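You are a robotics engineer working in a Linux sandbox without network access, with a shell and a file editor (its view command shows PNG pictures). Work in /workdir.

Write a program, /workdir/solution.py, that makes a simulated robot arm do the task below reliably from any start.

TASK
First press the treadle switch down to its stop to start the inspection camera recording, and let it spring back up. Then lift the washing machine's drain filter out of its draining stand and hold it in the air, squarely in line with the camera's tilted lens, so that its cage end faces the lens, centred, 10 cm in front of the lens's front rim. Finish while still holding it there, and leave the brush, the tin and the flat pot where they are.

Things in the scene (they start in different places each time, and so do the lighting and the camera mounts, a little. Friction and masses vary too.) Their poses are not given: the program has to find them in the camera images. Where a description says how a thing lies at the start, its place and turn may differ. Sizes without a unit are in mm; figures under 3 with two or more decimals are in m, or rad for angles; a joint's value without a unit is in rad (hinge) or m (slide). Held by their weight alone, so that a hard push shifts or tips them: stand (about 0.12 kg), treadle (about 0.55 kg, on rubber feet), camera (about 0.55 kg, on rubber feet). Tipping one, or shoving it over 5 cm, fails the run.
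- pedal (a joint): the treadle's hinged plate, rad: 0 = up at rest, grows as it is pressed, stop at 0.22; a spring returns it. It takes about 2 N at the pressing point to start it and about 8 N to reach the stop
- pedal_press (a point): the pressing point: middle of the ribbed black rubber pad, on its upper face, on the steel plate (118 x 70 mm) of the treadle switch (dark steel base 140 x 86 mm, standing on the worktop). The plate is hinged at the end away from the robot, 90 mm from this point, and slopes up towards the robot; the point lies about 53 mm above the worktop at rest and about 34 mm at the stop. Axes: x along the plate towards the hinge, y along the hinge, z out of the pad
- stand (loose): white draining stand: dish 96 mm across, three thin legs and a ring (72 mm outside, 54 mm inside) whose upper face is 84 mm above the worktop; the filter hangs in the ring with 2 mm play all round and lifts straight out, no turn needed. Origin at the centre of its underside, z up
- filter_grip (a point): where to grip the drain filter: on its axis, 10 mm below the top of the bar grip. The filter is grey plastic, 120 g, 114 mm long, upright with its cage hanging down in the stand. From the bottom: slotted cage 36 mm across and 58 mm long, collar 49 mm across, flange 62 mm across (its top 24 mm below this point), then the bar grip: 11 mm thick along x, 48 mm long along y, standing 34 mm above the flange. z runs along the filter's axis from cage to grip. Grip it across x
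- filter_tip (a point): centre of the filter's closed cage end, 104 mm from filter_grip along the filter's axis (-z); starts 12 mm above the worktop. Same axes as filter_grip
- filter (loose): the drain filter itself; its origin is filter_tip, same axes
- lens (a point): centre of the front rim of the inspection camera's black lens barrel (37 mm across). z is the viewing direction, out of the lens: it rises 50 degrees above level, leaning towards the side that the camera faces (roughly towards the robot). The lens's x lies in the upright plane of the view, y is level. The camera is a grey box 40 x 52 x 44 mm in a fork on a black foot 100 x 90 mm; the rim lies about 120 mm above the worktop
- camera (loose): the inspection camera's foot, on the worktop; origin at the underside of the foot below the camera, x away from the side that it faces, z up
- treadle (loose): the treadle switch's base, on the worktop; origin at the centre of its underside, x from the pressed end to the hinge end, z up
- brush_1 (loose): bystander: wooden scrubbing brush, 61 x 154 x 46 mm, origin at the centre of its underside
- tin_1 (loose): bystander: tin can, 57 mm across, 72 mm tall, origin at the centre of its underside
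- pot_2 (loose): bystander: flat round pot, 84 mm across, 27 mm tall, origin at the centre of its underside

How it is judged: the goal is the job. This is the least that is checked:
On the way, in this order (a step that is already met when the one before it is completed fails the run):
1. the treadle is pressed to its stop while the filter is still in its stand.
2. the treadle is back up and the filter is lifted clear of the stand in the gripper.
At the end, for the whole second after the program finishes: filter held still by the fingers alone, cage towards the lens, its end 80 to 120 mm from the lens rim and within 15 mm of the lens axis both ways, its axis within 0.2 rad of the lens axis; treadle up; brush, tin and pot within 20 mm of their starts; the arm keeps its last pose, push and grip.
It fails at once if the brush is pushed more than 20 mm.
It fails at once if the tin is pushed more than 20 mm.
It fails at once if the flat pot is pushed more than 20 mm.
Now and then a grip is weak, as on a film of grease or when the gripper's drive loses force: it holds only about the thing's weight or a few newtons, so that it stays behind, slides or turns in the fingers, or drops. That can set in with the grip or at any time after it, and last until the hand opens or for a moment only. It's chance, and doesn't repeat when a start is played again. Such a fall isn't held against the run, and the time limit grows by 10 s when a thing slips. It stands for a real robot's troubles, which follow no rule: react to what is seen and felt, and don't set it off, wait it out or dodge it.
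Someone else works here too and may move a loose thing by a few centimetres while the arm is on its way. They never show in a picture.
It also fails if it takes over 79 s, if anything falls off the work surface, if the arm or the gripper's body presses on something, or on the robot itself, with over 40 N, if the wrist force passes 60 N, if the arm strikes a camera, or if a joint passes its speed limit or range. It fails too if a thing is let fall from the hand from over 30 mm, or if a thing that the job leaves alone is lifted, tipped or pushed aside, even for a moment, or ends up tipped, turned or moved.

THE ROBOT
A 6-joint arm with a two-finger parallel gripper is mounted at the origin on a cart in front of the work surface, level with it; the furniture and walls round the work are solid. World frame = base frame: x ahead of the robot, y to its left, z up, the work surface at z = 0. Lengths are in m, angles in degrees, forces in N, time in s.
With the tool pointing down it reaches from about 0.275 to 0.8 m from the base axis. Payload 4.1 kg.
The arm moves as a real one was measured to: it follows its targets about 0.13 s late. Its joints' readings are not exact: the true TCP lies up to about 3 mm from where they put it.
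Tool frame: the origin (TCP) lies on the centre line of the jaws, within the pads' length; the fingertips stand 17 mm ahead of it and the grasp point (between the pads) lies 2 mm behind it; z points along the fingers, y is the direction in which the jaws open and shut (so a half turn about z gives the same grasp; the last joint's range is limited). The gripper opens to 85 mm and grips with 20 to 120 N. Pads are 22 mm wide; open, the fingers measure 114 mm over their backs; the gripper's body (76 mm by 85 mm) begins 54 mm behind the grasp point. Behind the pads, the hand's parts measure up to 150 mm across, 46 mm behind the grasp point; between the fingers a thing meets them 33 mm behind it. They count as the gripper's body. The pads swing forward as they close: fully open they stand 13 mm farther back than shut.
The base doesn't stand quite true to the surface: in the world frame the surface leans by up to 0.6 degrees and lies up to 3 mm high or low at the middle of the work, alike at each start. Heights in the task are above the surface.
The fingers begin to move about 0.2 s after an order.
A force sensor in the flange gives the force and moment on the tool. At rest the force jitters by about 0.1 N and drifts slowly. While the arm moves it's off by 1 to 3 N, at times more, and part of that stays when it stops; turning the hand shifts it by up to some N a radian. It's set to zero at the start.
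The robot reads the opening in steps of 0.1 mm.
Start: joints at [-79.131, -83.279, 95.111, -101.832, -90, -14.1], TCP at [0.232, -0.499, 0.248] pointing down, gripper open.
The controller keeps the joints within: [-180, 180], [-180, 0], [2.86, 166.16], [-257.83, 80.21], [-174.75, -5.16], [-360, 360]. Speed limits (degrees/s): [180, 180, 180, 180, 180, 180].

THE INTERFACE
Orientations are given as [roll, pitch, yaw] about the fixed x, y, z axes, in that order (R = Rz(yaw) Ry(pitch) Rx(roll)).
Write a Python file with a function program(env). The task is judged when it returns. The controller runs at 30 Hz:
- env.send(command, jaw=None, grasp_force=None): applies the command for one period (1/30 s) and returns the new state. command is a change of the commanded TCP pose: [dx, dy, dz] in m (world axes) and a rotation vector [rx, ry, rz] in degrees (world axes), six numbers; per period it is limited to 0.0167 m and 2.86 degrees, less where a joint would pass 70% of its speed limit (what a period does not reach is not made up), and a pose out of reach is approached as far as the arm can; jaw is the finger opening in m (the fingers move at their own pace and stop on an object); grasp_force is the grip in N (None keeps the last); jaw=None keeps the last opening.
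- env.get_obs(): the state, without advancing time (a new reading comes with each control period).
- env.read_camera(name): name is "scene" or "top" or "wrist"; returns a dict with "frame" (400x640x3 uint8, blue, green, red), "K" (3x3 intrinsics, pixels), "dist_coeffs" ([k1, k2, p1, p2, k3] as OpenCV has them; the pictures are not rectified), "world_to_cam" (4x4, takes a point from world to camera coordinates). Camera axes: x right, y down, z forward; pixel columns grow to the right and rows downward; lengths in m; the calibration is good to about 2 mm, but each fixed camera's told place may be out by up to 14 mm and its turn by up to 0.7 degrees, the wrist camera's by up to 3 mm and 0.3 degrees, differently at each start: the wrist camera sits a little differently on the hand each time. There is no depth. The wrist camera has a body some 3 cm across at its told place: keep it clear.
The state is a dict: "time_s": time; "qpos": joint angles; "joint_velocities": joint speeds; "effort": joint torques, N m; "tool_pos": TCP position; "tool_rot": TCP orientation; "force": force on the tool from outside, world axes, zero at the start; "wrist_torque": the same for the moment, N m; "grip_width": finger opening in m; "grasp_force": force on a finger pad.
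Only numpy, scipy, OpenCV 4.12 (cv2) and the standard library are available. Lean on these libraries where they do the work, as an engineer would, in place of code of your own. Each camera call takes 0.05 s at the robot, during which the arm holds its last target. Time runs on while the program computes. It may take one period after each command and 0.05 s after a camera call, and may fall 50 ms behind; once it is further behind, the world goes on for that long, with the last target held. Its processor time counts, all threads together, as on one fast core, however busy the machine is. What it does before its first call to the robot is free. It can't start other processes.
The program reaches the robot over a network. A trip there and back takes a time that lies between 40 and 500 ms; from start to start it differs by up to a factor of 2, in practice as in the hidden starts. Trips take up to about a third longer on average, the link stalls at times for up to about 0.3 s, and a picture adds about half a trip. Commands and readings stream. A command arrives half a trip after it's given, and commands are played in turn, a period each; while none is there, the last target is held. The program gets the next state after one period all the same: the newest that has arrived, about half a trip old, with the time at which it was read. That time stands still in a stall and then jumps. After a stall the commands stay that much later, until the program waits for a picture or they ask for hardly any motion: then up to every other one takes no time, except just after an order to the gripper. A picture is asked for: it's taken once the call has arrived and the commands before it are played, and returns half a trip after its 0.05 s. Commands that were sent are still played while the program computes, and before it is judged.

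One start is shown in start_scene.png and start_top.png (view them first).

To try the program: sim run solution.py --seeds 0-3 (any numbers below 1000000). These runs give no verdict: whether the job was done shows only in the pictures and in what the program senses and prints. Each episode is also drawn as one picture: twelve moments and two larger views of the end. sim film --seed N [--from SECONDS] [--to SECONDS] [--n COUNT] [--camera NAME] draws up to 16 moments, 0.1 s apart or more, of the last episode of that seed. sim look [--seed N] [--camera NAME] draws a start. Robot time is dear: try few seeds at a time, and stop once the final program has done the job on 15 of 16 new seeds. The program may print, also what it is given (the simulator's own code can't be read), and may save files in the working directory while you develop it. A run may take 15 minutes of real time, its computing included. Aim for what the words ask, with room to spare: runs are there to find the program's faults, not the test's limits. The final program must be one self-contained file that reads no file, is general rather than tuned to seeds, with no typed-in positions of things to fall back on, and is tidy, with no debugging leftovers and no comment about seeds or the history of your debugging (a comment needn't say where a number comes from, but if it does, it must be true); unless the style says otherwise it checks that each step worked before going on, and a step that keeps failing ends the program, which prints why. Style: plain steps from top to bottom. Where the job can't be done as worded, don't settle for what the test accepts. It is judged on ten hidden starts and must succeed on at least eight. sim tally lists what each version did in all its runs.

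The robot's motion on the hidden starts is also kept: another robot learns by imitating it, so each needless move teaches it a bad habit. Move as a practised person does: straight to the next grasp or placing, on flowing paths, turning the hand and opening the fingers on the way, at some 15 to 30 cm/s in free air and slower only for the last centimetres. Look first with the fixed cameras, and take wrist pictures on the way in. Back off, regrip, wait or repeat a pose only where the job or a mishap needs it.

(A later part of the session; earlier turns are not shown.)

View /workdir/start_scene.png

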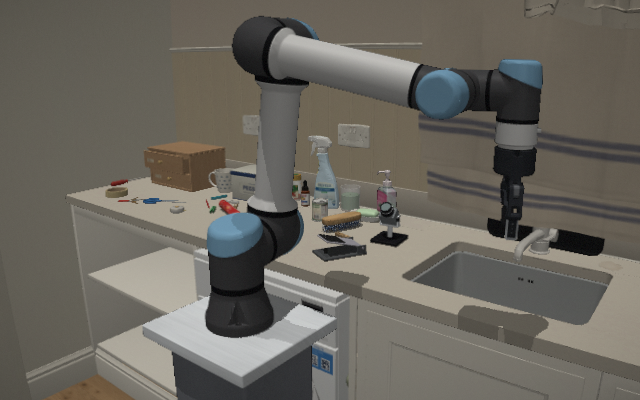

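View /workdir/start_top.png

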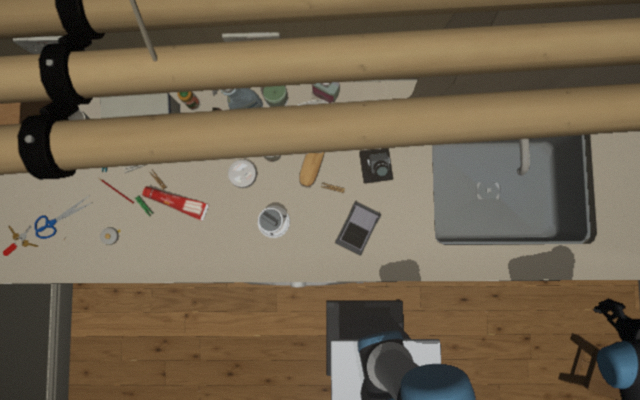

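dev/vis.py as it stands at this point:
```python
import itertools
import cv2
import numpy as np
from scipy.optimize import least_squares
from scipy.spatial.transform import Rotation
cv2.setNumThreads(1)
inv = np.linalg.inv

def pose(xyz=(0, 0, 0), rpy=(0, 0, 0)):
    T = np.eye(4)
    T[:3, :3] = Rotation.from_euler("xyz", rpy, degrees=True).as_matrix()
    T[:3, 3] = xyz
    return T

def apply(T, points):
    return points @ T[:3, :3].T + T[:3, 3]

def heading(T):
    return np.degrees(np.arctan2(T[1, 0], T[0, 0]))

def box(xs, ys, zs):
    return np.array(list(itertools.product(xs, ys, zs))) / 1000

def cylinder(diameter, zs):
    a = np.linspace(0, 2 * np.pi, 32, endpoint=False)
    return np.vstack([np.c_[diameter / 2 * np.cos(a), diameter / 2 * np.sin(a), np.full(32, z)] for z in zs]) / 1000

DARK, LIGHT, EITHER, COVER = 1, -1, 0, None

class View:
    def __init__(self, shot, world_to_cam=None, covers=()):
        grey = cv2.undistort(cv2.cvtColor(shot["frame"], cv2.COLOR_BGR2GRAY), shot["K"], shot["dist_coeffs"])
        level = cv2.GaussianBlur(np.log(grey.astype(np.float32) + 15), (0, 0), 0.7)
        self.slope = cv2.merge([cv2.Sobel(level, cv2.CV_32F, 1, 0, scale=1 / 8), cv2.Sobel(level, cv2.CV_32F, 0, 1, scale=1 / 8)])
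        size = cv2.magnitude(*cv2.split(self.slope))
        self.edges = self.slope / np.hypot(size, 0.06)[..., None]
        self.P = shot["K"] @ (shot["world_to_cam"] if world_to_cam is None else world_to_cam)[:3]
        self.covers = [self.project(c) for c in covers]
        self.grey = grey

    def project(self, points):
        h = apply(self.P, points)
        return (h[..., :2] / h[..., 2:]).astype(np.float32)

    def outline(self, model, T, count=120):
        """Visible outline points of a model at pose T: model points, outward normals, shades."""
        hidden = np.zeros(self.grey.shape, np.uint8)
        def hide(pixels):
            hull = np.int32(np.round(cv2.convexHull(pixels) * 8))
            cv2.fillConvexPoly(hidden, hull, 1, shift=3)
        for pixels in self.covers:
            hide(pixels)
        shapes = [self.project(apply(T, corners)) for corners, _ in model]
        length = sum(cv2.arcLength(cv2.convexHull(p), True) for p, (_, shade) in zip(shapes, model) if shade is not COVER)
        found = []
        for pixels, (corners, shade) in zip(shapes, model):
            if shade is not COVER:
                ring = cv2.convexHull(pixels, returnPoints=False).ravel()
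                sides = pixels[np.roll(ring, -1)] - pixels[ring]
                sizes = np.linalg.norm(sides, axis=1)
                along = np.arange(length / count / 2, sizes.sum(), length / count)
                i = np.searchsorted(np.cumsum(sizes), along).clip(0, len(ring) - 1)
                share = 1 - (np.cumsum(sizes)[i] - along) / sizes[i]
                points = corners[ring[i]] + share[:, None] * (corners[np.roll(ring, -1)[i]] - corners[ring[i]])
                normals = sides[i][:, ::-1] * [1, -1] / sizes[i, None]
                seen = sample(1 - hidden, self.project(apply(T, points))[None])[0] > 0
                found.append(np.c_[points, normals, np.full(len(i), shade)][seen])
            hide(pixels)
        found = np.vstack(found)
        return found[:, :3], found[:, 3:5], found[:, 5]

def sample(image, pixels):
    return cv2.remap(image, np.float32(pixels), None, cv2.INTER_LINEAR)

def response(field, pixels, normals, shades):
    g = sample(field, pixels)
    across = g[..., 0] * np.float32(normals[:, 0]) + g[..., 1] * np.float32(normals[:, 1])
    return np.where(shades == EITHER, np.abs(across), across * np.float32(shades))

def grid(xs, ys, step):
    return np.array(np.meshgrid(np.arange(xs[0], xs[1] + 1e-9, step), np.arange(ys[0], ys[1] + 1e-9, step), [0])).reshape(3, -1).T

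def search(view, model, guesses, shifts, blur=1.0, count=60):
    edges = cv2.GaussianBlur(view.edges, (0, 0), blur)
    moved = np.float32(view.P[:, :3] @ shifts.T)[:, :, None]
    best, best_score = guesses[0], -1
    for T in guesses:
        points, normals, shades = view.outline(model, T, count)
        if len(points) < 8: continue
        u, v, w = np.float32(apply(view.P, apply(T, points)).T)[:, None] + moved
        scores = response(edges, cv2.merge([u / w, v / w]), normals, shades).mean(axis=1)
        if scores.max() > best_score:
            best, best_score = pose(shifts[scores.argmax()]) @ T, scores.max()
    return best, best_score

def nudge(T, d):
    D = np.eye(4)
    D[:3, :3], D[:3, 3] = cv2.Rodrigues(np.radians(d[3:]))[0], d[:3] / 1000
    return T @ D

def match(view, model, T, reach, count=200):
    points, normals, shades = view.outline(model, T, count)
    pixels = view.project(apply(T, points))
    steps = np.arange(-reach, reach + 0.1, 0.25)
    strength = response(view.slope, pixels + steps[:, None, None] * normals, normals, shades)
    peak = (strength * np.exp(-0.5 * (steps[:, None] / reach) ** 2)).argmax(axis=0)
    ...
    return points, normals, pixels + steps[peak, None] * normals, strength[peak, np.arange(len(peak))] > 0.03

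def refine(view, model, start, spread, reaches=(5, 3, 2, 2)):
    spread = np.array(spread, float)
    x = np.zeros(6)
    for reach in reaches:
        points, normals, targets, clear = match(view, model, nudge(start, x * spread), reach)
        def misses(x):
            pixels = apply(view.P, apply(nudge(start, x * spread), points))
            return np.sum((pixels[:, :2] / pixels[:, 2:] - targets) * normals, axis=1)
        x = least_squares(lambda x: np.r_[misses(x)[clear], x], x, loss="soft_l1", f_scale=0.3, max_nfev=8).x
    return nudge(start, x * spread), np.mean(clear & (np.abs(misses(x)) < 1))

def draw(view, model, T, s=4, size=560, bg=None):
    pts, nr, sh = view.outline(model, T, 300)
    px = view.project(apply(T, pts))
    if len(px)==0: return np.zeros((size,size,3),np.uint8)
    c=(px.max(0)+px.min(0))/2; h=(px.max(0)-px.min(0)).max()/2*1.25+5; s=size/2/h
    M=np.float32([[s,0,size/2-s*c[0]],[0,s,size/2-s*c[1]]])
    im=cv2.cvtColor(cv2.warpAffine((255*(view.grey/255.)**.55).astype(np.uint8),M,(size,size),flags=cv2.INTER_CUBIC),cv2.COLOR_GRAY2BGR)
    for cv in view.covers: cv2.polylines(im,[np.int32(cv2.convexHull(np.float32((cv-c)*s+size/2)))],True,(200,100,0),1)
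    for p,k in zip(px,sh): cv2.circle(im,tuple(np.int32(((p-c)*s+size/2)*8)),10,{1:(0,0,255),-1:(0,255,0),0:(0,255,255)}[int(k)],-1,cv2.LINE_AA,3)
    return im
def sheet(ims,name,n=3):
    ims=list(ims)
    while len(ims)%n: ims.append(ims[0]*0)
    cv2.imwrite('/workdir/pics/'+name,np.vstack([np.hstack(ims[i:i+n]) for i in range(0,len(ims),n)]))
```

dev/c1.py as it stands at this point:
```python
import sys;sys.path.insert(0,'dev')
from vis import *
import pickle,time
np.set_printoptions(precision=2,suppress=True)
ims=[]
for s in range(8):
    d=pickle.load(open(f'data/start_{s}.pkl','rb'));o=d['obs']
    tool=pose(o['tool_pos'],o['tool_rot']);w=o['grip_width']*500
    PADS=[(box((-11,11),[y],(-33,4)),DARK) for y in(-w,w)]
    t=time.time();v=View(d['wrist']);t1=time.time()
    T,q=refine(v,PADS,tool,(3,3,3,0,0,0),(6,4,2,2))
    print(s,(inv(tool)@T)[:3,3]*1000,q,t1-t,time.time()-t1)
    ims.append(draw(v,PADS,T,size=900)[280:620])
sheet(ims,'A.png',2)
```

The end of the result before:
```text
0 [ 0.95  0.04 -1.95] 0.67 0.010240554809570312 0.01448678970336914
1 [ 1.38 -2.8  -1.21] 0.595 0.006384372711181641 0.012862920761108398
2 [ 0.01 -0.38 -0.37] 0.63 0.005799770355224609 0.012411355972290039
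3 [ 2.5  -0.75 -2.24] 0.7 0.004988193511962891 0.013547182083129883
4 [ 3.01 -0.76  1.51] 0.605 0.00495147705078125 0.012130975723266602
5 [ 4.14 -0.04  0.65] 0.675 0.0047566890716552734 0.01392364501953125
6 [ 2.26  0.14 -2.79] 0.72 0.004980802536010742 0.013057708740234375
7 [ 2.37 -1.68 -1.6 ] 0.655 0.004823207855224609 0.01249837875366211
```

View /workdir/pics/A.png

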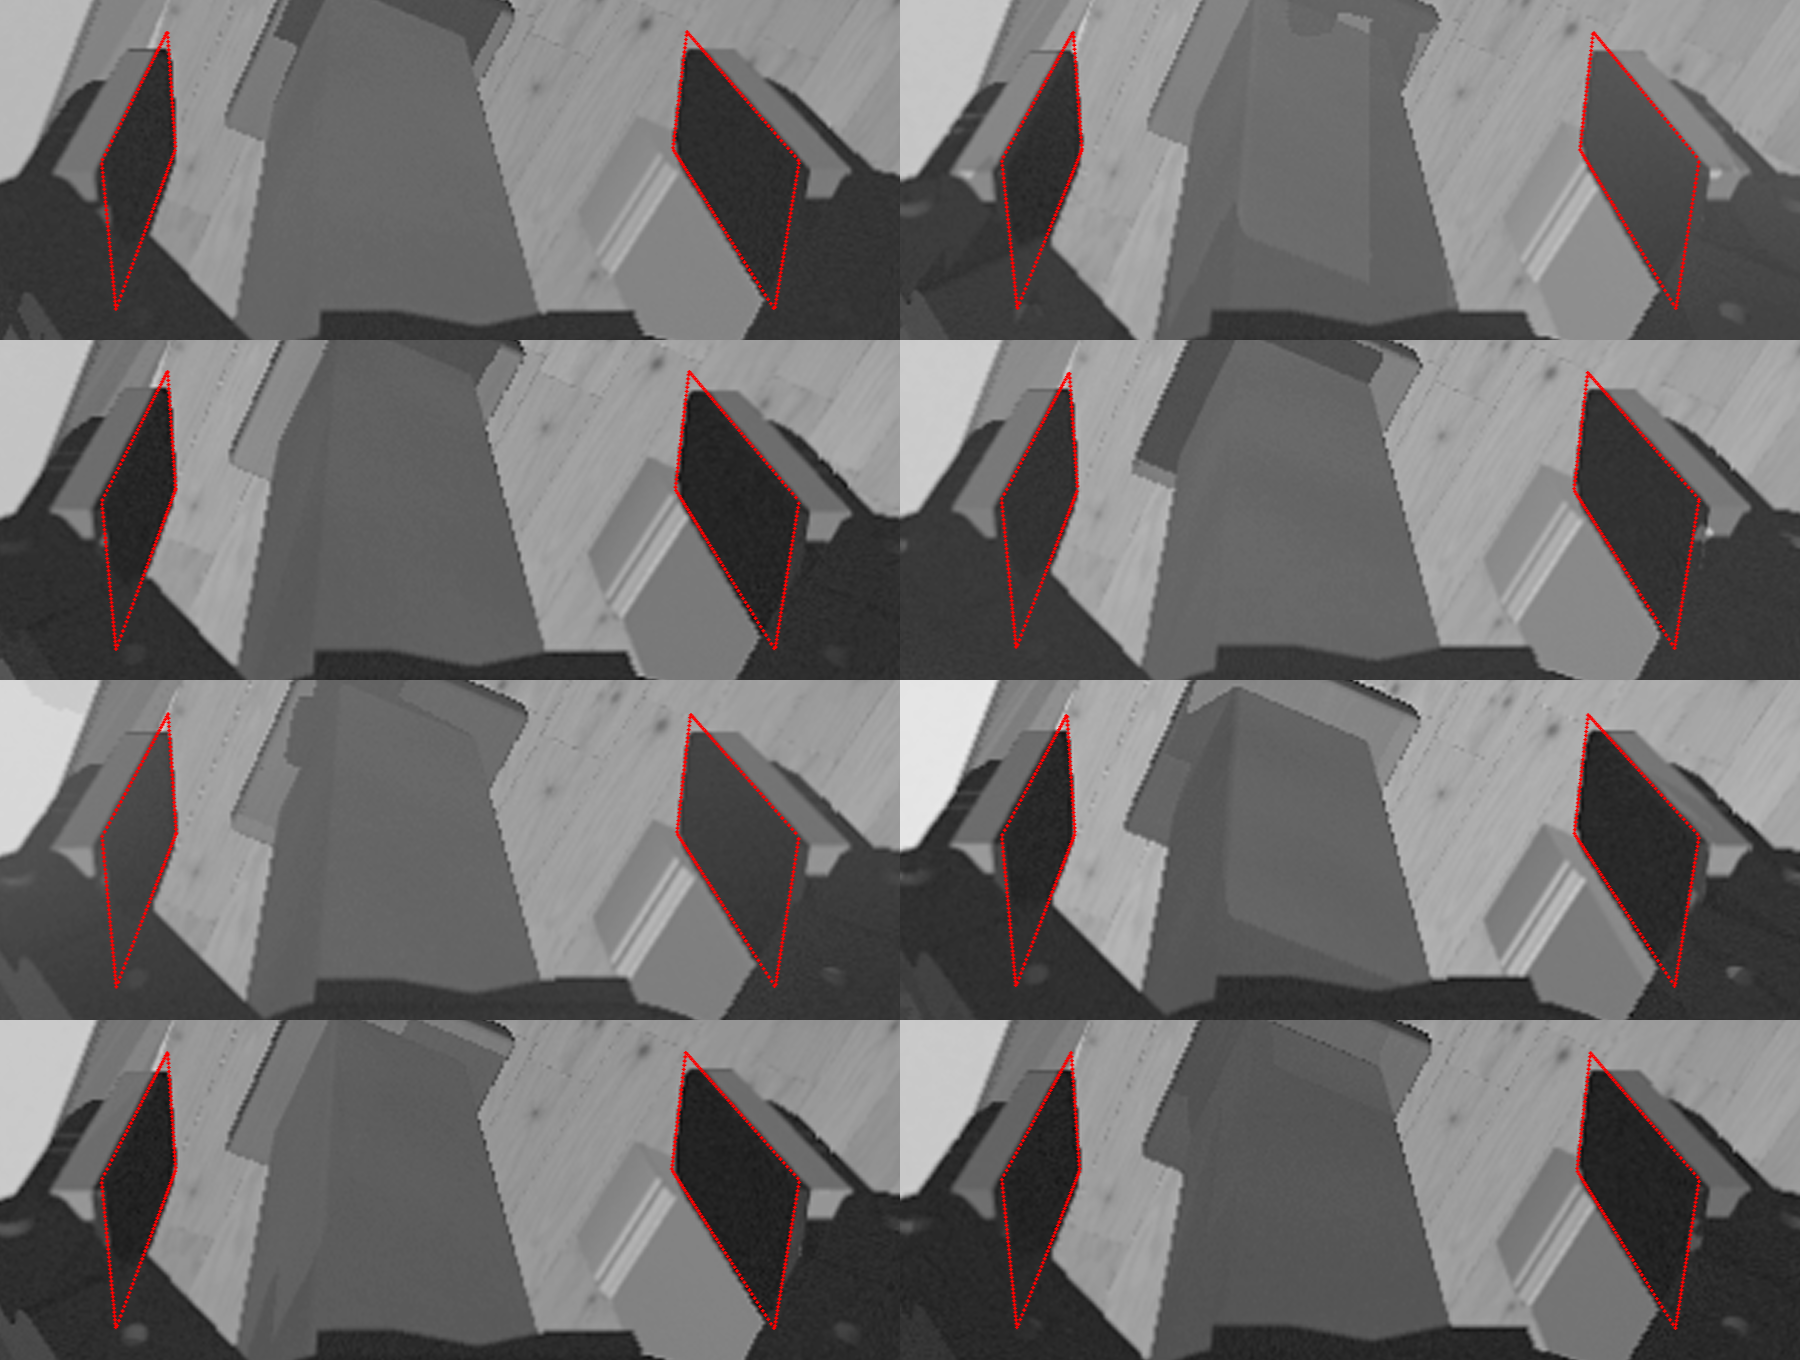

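```bash
cd /workdir; python3 - <<'E'
s=open('dev/vis.py').read()
s=s.replace("""level = cv2.GaussianBlur(np.log(grey.astype(np.float32) + 15), (0, 0), 0.7)
        self.slope = cv2.merge([cv2.Sobel(level, cv2.CV_32F, 1, 0, scale=1 / 8), cv2.Sobel(level, cv2.CV_32F, 0, 1, scale=1 / 8)])
""","""smooth = cv2.GaussianBlur(np.float32(grey), (0, 0), 0.6)
        level = cv2.blur(cv2.dilate(smooth, np.ones((5, 5))), (5, 5)) + 15
        self.slope = cv2.merge([cv2.Sobel(smooth, cv2.CV_32F, i, 1 - i, scale=1 / 8) / level for i in (1, 0)])
""").replace("np.hypot(size, 0.06)","np.hypot(size, 0.05)")
open('dev/vis.py','w').write(s)
E
cat > dev/cal.py <<'E'
from vis import *
def calib(views, build, p0, reaches=(8,6,4,3,2,2,2), fixed=()):
    """build(p,i)->(model,T). Gauss-Newton on model dims; outline points re-derived via barycentric part corners."""
    p=np.array(p0,float)
    for reach in reaches:
        J=[];r=[]
        for i,v in enumerate(views):
            m,T=build(p,i)
            try: pts,nr,tg,ok=match(v,m,T,reach,300)
            except Exception as e: continue
            px=v.project(apply(T,pts)).astype(float)
            def dist(m,T):
                # signed distance to each point's own part
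                D=np.array([[-cv2.pointPolygonTest(h,(float(a),float(b)),True) for a,b in px] for h in [cv2.convexHull(v.project(apply(T,c))) for c,s in m if s is not None]])
                return D
            D0=dist(m,T);own=np.abs(D0).argmin(0);ar=np.arange(len(px))
            j=[]
            for k in range(len(p)):
                q=p.copy();q[k]+=.2
                j.append(-(dist(*build(q,i))[own,ar]-D0[own,ar])/.2 if k not in fixed else 0*ar)
            J.append(np.array(j).T[ok]);r.append(((tg-px)*nr).sum(1)[ok])
        J=np.vstack(J);r=np.concatenate(r)
        x=least_squares(lambda x:np.r_[J@x-r,x*.1],p*0,loss='cauchy',f_scale=reach/5).x
        p+=x
    print('inl',np.mean(np.abs(J@x-r)<.7),len(r))
    return p
E
cat > dev/c1.py <<'E'
import sys;sys.path.insert(0,'dev')
from cal import *
import pickle,time
np.set_printoptions(precision=2,suppress=True,linewidth=150)
D=[pickle.load(open(f'data/start_{s}.pkl','rb')) for s in range(8)]
V=[View(d['wrist']) for d in D];o=D[0]['obs'];tool=pose(o['tool_pos'],o['tool_rot']);w=o['grip_width']*500
def pads(hw,tip,th,ch): return [(np.vstack([box((-hw,hw),(s*w,s*(w+th)),(-33,tip-ch)),box((-hw+ch,hw-ch),(s*w,s*(w+th)),[tip])]),DARK) for s in(-1,1)]
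def build(p,i): return pads(*p[:4]),tool@pose(p[4+3*i:7+3*i]/1000)
p=calib(V,build,[11,4,1,2]+[0]*24,(5,3,2,2))
print(p[:4]);print(p[4:].reshape(8,3),p[4:].reshape(8,3).mean(0))
sheet([draw(V[i],*build(p,i),size=900)[280:620] for i in range(4)],'A.png',2)
E
python3 dev/c1.py
```

View /workdir/pics/A.png

```text
inl 0.8835143139190523 2026
[10.9   1.41  1.45  3.48]
[[-0.51  0.33  1.02]
 [-0.12 -2.65  1.5 ]
 [-1.29 -0.34  2.23]
 [ 1.22 -0.55  0.61]
 [ 1.68 -0.6   4.44]
 [ 3.02 -0.02  3.22]
 [ 0.99  0.27 -0.16]
 [ 1.04 -1.49  1.29]] [ 0.75 -0.63  1.77]
```

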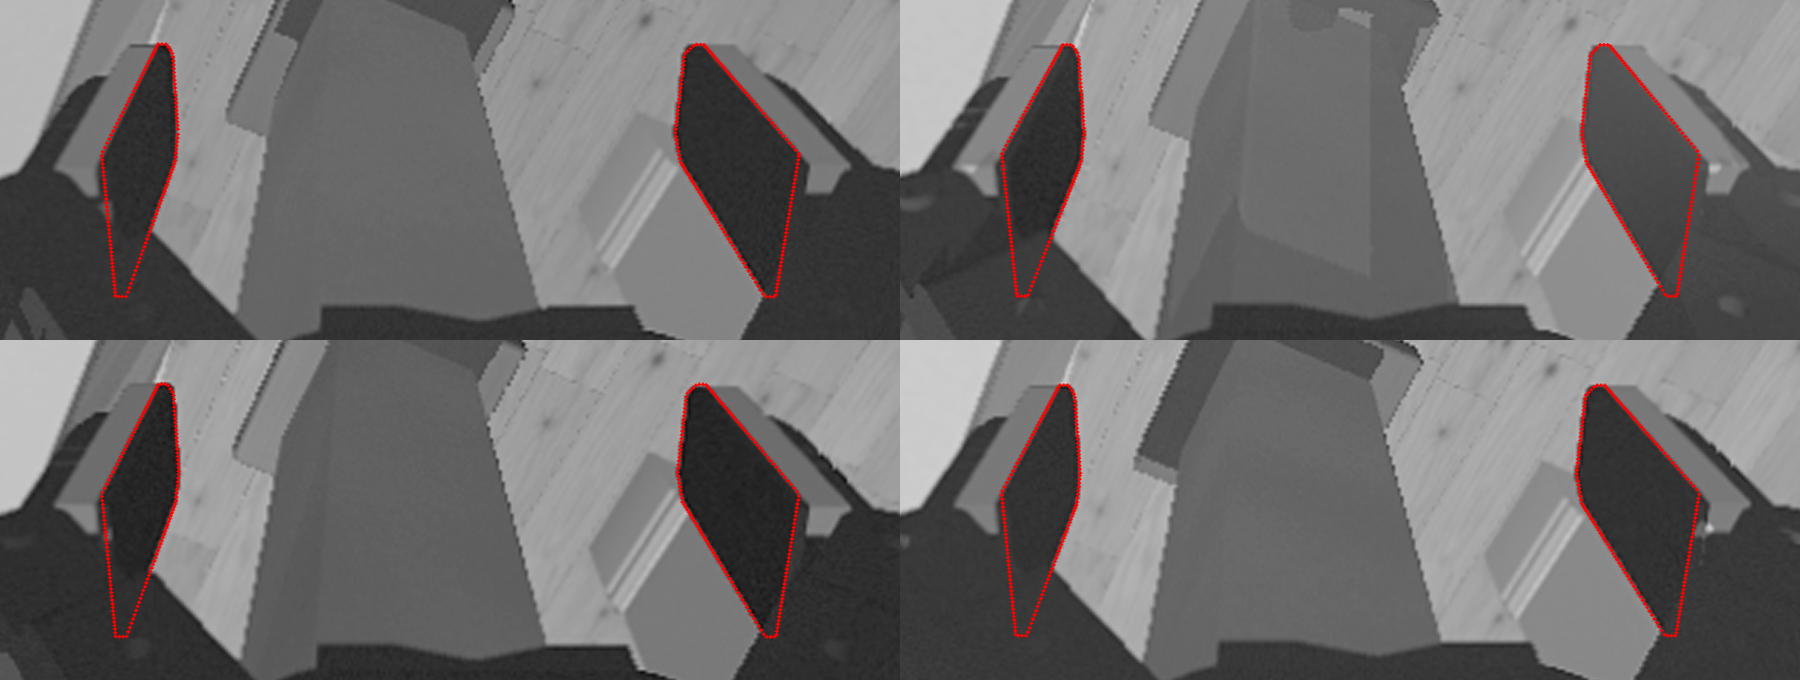

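```bash
cd /workdir; cat >> dev/vis.py <<'E'
PADS = [(np.vstack([box((-11, 11), (side * 42.7, side * 44.2), (-33, 0)), box((-7.5, 7.5), (side * 42.7, side * 44.2), [3])]), DARK) for side in (-1, 1)]
def hand_covers(width):
    w = width * 500
    tip = 17 - 13 * (w / 42.5) ** 2
    fingers = [box((-12, 12), (s * (w - 1), s * (w + 9)), (tip + 1, tip - 38)) for s in (-1, 1)]
    links = [np.vstack([box((-15, 15), (s * (w - 1), s * (w + 24)), [tip - 36]), box((-20, 20), (s * 10, s * 66), [-60])]) for s in (-1, 1)]
    return fingers + links + [box((-38, 18), (-45, 45), (-56, -70))]
E
cat > dev/c2.py <<'E'
import sys;sys.path.insert(0,'dev')
from cal import *
import pickle,time
np.set_printoptions(precision=2,suppress=True,linewidth=150)
for s in range(8):
    d=pickle.load(open(f'data/start_{s}.pkl','rb'));o=d['obs'];tool=pose(o['tool_pos'],o['tool_rot'])
    T,q=refine(View(d['wrist']),PADS,tool,(2,2,2,0,0,0),(7,4,2,2));print((inv(tool)@T)[:3,3]*1000,q)
    if s==0: off=inv(tool)@T; c2t=d['wrist']['world_to_cam']@tool
pics,log=pickle.load(open('data/explore.pkl','rb'))
V=[]
for p in pics[2:]:
    tool=inv(p[1]['world_to_cam'])@c2t
    V.append(View(p[1],c2t@off@inv(tool),[apply(tool,c) for c in hand_covers(p[3]['grip_width'])]))
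def cam(p,i=0):
    x,y,z,yaw,lx,lz,gd,gz,fx0,fx1,fy,fz0,fz1,bl,tilt=p
    L=pose((-lx/1000,0,lz/1000),(0,tilt-90,0))
    return [(apply(L,cylinder(gd,[gz])),LIGHT),(apply(L,cylinder(37,[0,-bl])),DARK),(apply(L,box((-22,22),(-30,30),(-bl,-bl-40))),COVER),(box((-12,12),(-32,32),(45,80)),COVER),(cylinder(16,(10,50)),COVER),(box((-fx0,fx1),(-fy,fy),(fz0,fz1)),DARK)],pose((x/1000,y/1000,z/1000),(0,0,yaw))
p0=[705,-75,0,15,30,120,30,0,50,50,45,2,10,25,50]
vs=[V[i] for i in(1,2,3,4,5,6,7,9)]
m,T=cam(p0)
T,q=search(V[4],m,[pose((.705,-.075,0),(0,0,a)) for a in range(0,30,5)],grid((-.04,.04),(-.04,.04),.002),2);print(T,q)
p0[0]=T[0,3]*1000;p0[1]=T[1,3]*1000;p0[3]=heading(T)
p=calib(vs,cam,p0,(12,12,8,6,4,3,2,2),fixed=(7,11));print(p)
sheet([draw(v,*cam(p)) for v in vs],'A.png')
def fil(p,i=0):
    x,y,z,yaw,fd,fz,rd,rz=p
    return [(box((-5.5,5.5),(-24,24),(-24,10)),EITHER),(cylinder(fd,(-24,-fz)),DARK),(cylinder(rd,(-32,-rz)),EITHER),(cylinder(96,(-116,-110)),EITHER)],pose((x/1000,y/1000,z/1000),(0,0,yaw))
vs2=[V[i] for i in (1,4,7,8,9)]
p0=[483,37,116,0,62,32,72,38];m,T=fil(p0)
T,q=search(V[8],m,[pose((.483,.037,.116),(0,0,a)) for a in range(-30,30,5)],grid((-.04,.04),(-.04,.04),.002),2);print(T,q)
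p0[0]=T[0,3]*1000;p0[1]=T[1,3]*1000;p0[3]=heading(T)
p=calib(vs2,fil,p0,(5,4,3,2,2));print(p)
ims=[draw(v,*fil(p)) for v in vs2]
def tre(p,i=0):
    x,y,z,yaw,px,py,tilt,pl0,pz,bx0,bx1,bz1=p
    P=pose((0,0,.053),(0,tilt,0))
    return [(apply(P,box((-px,px),(-py,py),(0,-2))),DARK),(apply(P,box((-pl0,118-pl0),(-35,35),(-2,-pz))),EITHER),(box((bx1-30,bx1),(-43,43),(3,38)),COVER),(box((-bx0,bx1),(-43,43),(3,bz1)),DARK)],pose((x/1000,y/1000,z/1000),(0,0,yaw))
vs3=[V[i] for i in (11,12,13,14)]
p0=[431,327,0,20,31,31,16,33,6,42,98,10];m,T=tre(p0)
T,q=search(V[13],m,[pose((.431,.327,0),(0,0,a)) for a in range(0,40,5)],grid((-.04,.04),(-.04,.04),.002),2);print(T,q)
p0[0]=T[0,3]*1000;p0[1]=T[1,3]*1000;p0[3]=heading(T)
p=calib(vs3,tre,p0,(8,6,5,4,3,2,2));print(p)
sheet(ims+[draw(v,*tre(p)) for v in vs3],'B.png')
E
python3 dev/c2.py
```

View /workdir/pics/A.png

View /workdir/pics/B.png

```text
[-0.62  0.34 -0.07] 0.705
[-0.21 -2.64 -0.09] 0.7
[-1.37 -0.33  0.63] 0.7
[ 1.12 -0.54 -1.  ] 0.72
[ 1.57 -0.59  2.41] 0.715
[ 2.94 -0.01  1.71] 0.69
[ 0.89  0.27 -1.39] 0.69
[ 0.94 -1.49 -0.31] 0.71
[[ 0.97 -0.26  0.    0.7 ]
 [ 0.26  0.97  0.   -0.07]
 [ 0.    0.    1.    0.  ]
 [ 0.    0.    0.    1.  ]] 0.2919431
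inl 0.5794205794205795 2002
[714.58 -68.46   2.46  12.32  41.44 119.66  29.84  -0.    53.92  45.32  44.71   2.    10.47  31.2   49.23]
[[1.   0.   0.   0.48]
 [0.   1.   0.   0.04]
 [0.   0.   1.   0.12]
 [0.   0.   0.   1.  ]] 0.3152034
inl 0.6148007590132827 1054
[476.34  38.28 115.83  -1.84  61.63  29.8   61.65  42.11]
[[ 0.87 -0.5   0.    0.43]
 [ 0.5   0.87  0.    0.33]
 [ 0.    0.    1.    0.  ]
 [ 0.    0.    0.    1.  ]] 0.48009133
inl 0.8036605657237936 601
[422.98 328.52  -2.44  26.84  29.99  30.48  15.56  30.15   2.7   45.23  98.     8.88]
```

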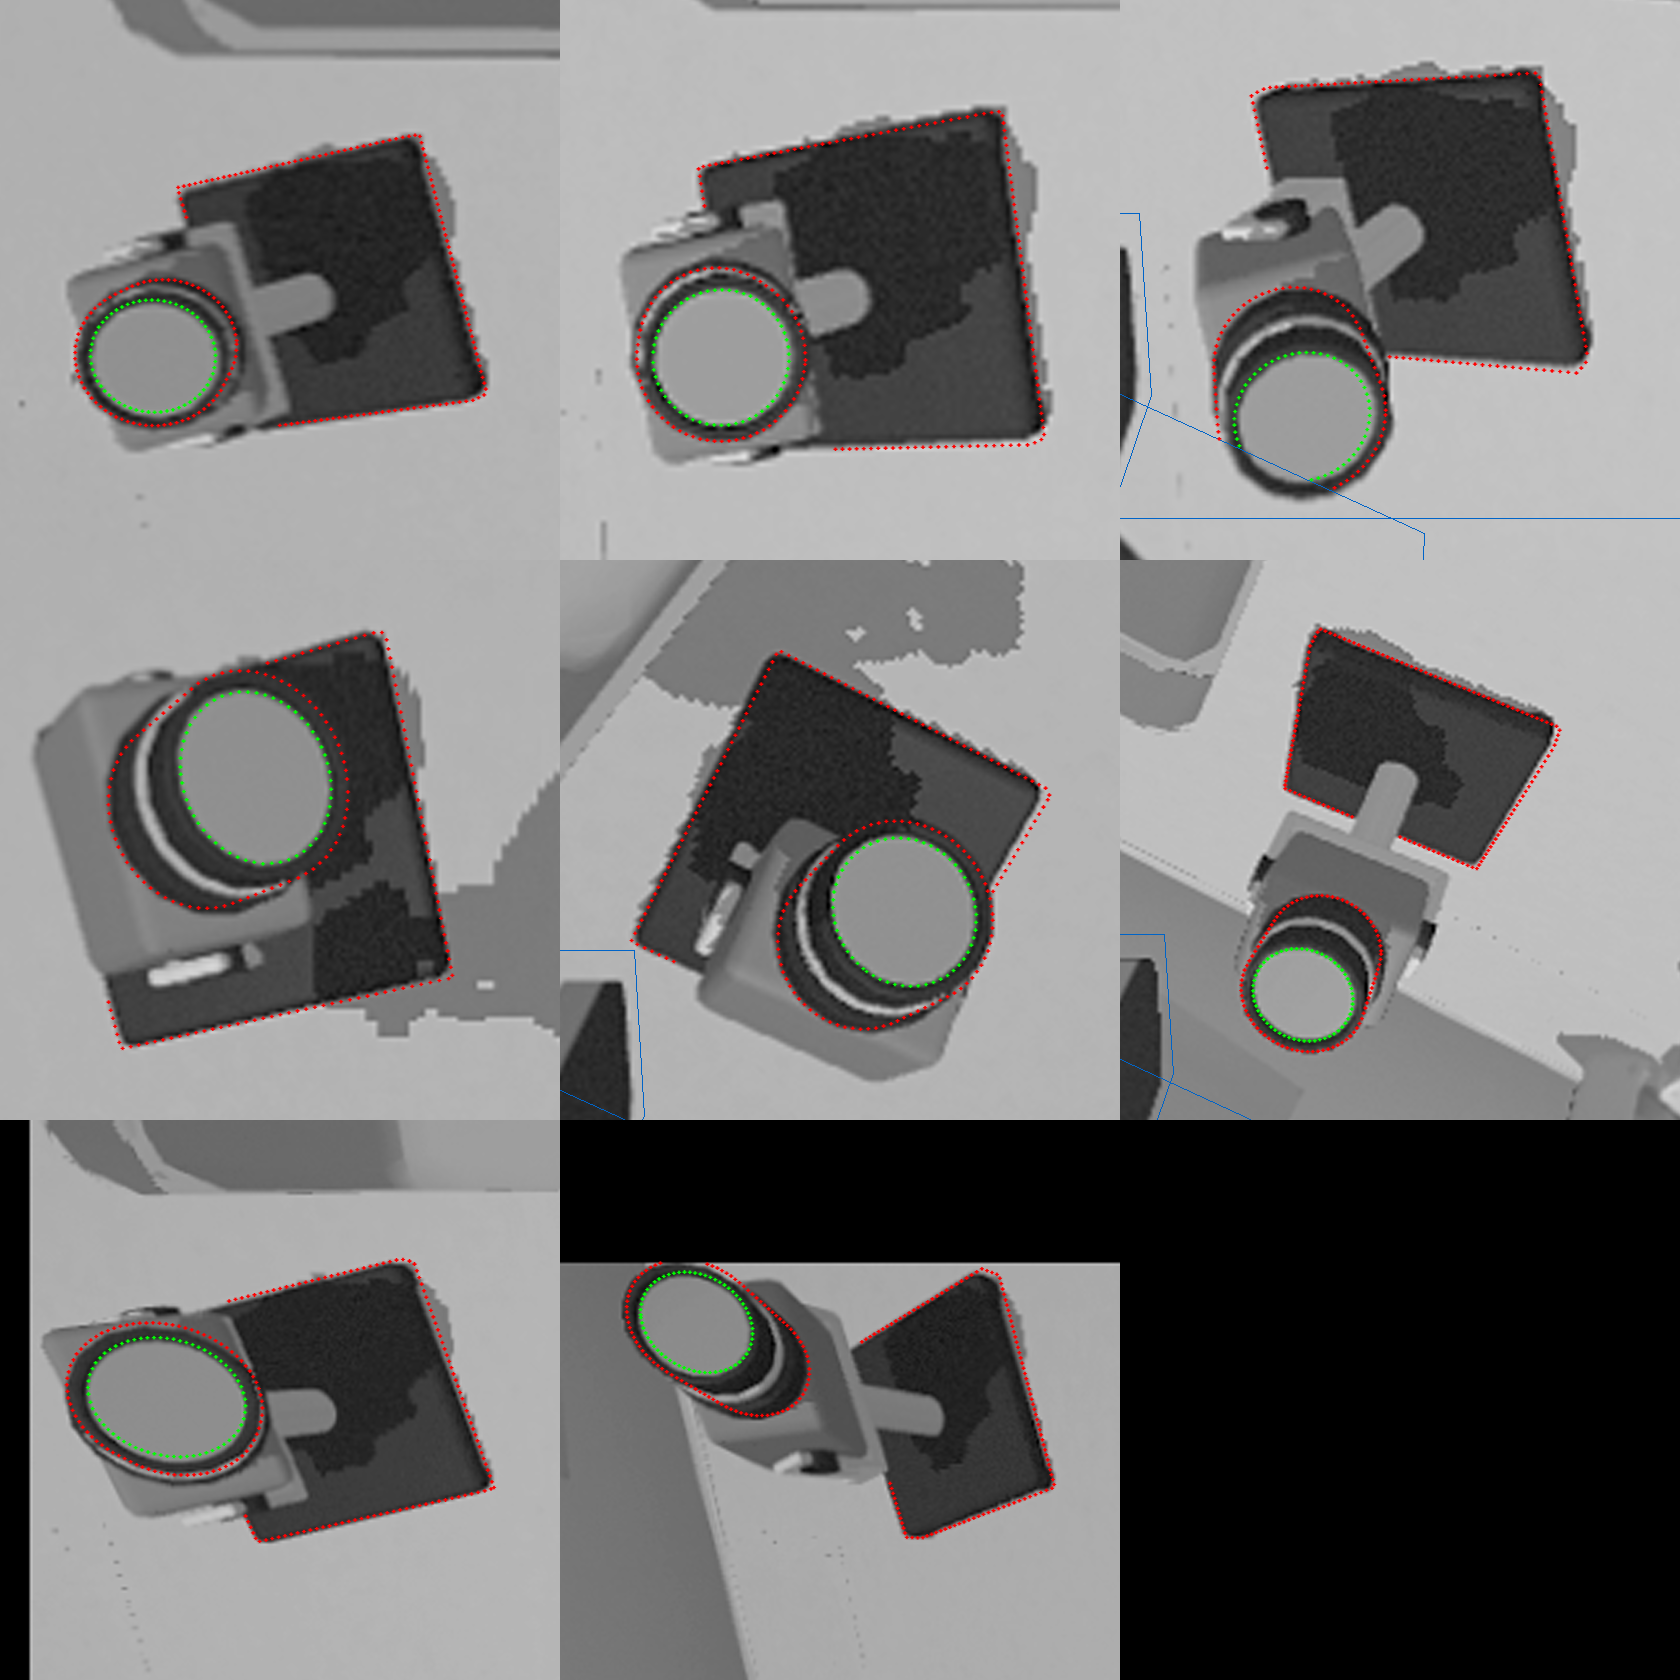

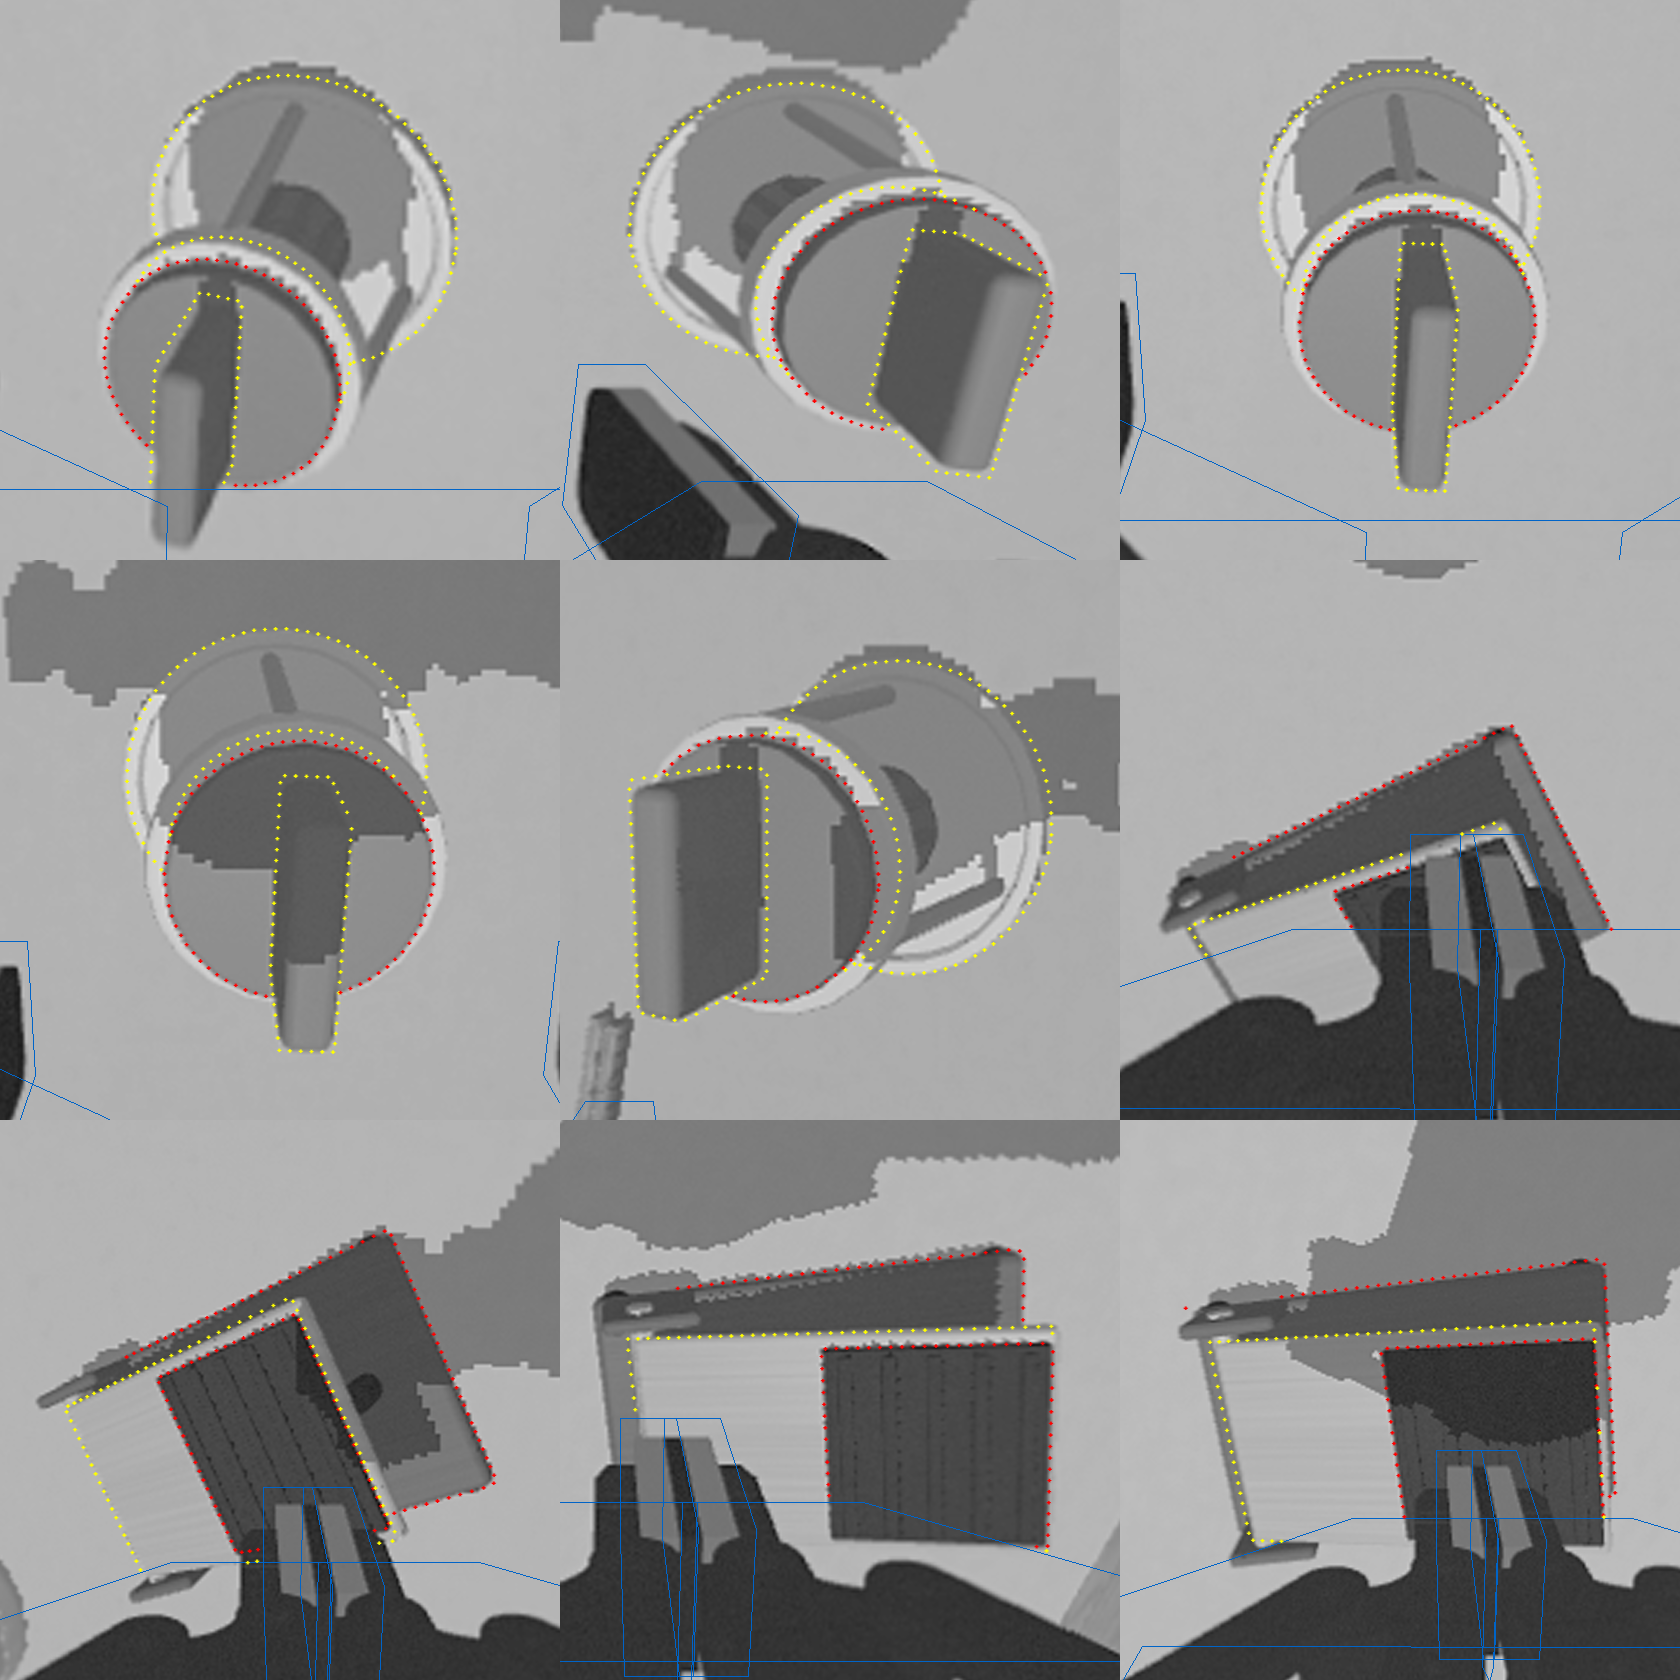

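```bash
cd /workdir; python3 - <<'E'
s=open('dev/vis.py').read()
s=s[:s.index('def hand_covers')]
s+='''
def hand_covers(width):
    w = width * 500
    tip = 17 - 13 * (w / 42.5) ** 2
    parts = [box((-38, 11), (-45, 45), (-56, -70))]
    for s in (-1, 1):
        parts.append(np.vstack([box((-12, 12), (s * (w - 1), s * (w + 8)), [tip]), box((-14, 14), (s * (w - 1), s * (w + 17)), (tip - 20, tip - 40))]))
        parts.append(np.vstack([box((-13, 13), (s * w, s * (w + 40)), [tip - 44]), box((-13, 13), (s * w / 2, s * 75), [-75])]))
    return parts
PLATE = pose(rpy=(0, 15.5, 0))
TREADLE = [(apply(PLATE, box((-30, 30), (-30.5, 30.5), (0, -2))), DARK),
           (apply(PLATE, box((-32, 86), (-35, 35), (-2, -6))), LIGHT),
           (box((-45, 95), (-43, 43), (-50, -44)), DARK)]
BAR, FLANGE = box((-5.5, 5.5), (-24, 24), (-24, 10)), cylinder(62, (-24, -30))
FILTER_IN_STAND = [(BAR, EITHER), (FLANGE, DARK)]
LENS = pose(rpy=(0, -40, 0))
CAMERA = [(apply(LENS, cylinder(30, [0])), LIGHT), (apply(LENS, cylinder(37, (0, -31))), DARK),
          (apply(LENS, box((-22, 22), (-30, 30), (-31, -71))), COVER),
          (box((29, 53), (-32, 32), (-75, -40)), COVER), (box((33, 49), (-8, 8), (-110, -70)), COVER),
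          (box((-12.5, 87), (-45, 45), (-118, -109.5)), DARK)]
'''
open('dev/vis.py','w').write(s)
E
cat > dev/c3.py <<'E'
import sys;sys.path.insert(0,'dev')
from cal import *
import pickle,time
np.set_printoptions(precision=3,suppress=True,linewidth=150)
hand={1:(.686,-.104),2:(.705,.022),3:(.65,-.025),0:(.681,-.082),4:(.637,-.034),6:(.699,.071),5:(.719,-.076),7:(.636,-.078)}
ims=[]
for s in range(8):
    d=pickle.load(open(f'data/start_{s}.pkl','rb'))
    top,sc=View(d['top']),View(d['scene'])
    G=grid((-.25,.25),(-.45,.45),.005)
    t=time.time()
    T,q=search(top,TREADLE,[pose((.55,.15,.053),(0,0,a)) for a in range(-60,61,12)],G)
    T2,q2=refine(top,TREADLE,T,(5,5,0,0,0,6),(2,2,1.5));t1=time.time()
    print(s,'T',T2[:2,3],round(heading(T2)),round(q,2),q2,round(t1-t,2));ims.append(draw(top,TREADLE,T2,size=300))
    T,q=search(top,[(FLANGE,DARK)],[pose((.55,.15,.116))],grid((-.25,.25),(-.45,.45),.004),.7,30)
    T,q1=search(top,FILTER_IN_STAND,[T@pose(rpy=(0,0,a)) for a in range(-90,90,10)],grid((-.004,.004),(-.004,.004),.001),.3)
    T2,q2=refine(top,FILTER_IN_STAND,T,(5,5,0,0,0,6),(1.5,1));t2=time.time()
    print(s,'F',T2[:2,3],round(heading(T2)),round(q,2),round(q1,2),q2,round(t2-t1,2));ims.append(draw(top,FILTER_IN_STAND,T2,size=300))
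    T,q=search(sc,CAMERA,[pose((.65,0.1,.12),(0,0,a)) for a in range(-40,41,20)],grid((-.2,.25),(-.4,.4),.005),.7)
    T2,q2=refine(sc,CAMERA,T,(20,20,0,0,0,15),(2,2,1.5));t3=time.time()
    print(s,'C',T2[:2,3],T2[:2,3]-hand[s],round(heading(T2)),round(q,2),q2,round(t3-t2,2));ims.append(draw(sc,CAMERA,T2,size=300))
sheet(ims,'A.png',6)
E
python3 dev/c3.py
```

View /workdir/pics/A.png

```text
0 T [0.432 0.329] 26 0.49 0.9191919191919192 0.21
0 F [0.482 0.038] -8 0.76 0.73 0.945 0.03
0 C [ 0.691 -0.083] [ 0.01  -0.001] 13 0.67 0.9685863874345549 0.08
1 T [0.447 0.306] 24 0.5 0.935 0.18
1 F [0.445 0.102] 16 0.77 0.74 0.965 0.03
1 C [ 0.715 -0.118] [ 0.029 -0.014] 15 0.71 1.0 0.08
2 T [0.535 0.36 ] -11 0.54 0.9162303664921466 0.17
2 F [0.532 0.357] -79 0.74 0.66 0.8324873096446701 0.03
2 C [0.699 0.035] [-0.006  0.013] 17 0.75 1.0 0.06
3 T [ 0.494 -0.025] -8 0.48 0.9020618556701031 0.18
3 F [ 0.493 -0.021] 61 0.73 0.65 0.7889447236180904 0.03
3 C [ 0.64  -0.005] [-0.01  0.02] -7 0.7 0.9842105263157894 0.07
4 T [0.459 0.056] -29 0.42 0.89 0.17
4 F [0.46 0.06] -22 0.75 0.66 0.775 0.03
4 C [ 0.639 -0.032] [0.002 0.002] -10 0.71 0.9788359788359788 0.06
5 T [0.466 0.08 ] -46 0.49 0.9402985074626866 0.16
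5 F [0.412 0.398] -12 0.66 0.69 1.0 0.03
5 C [ 0.71  -0.074] [-0.009  0.002] -3 0.74 0.9842105263157894 0.06
6 T [0.43  0.256] -25 0.56 0.94 0.16
6 F [0.43  0.253] 71 0.68 0.59 0.7 0.03
6 C [0.736 0.117] [0.037 0.046] -19 0.71 0.9202127659574468 0.06
7 T [0.465 0.231] 16 0.42 0.94 0.17
7 F [0.484 0.44 ] -36 0.79 0.76 0.9947368421052631 0.03
7 C [ 0.615 -0.086] [-0.021 -0.008] 18 0.71 0.9476439790575916 0.06
```

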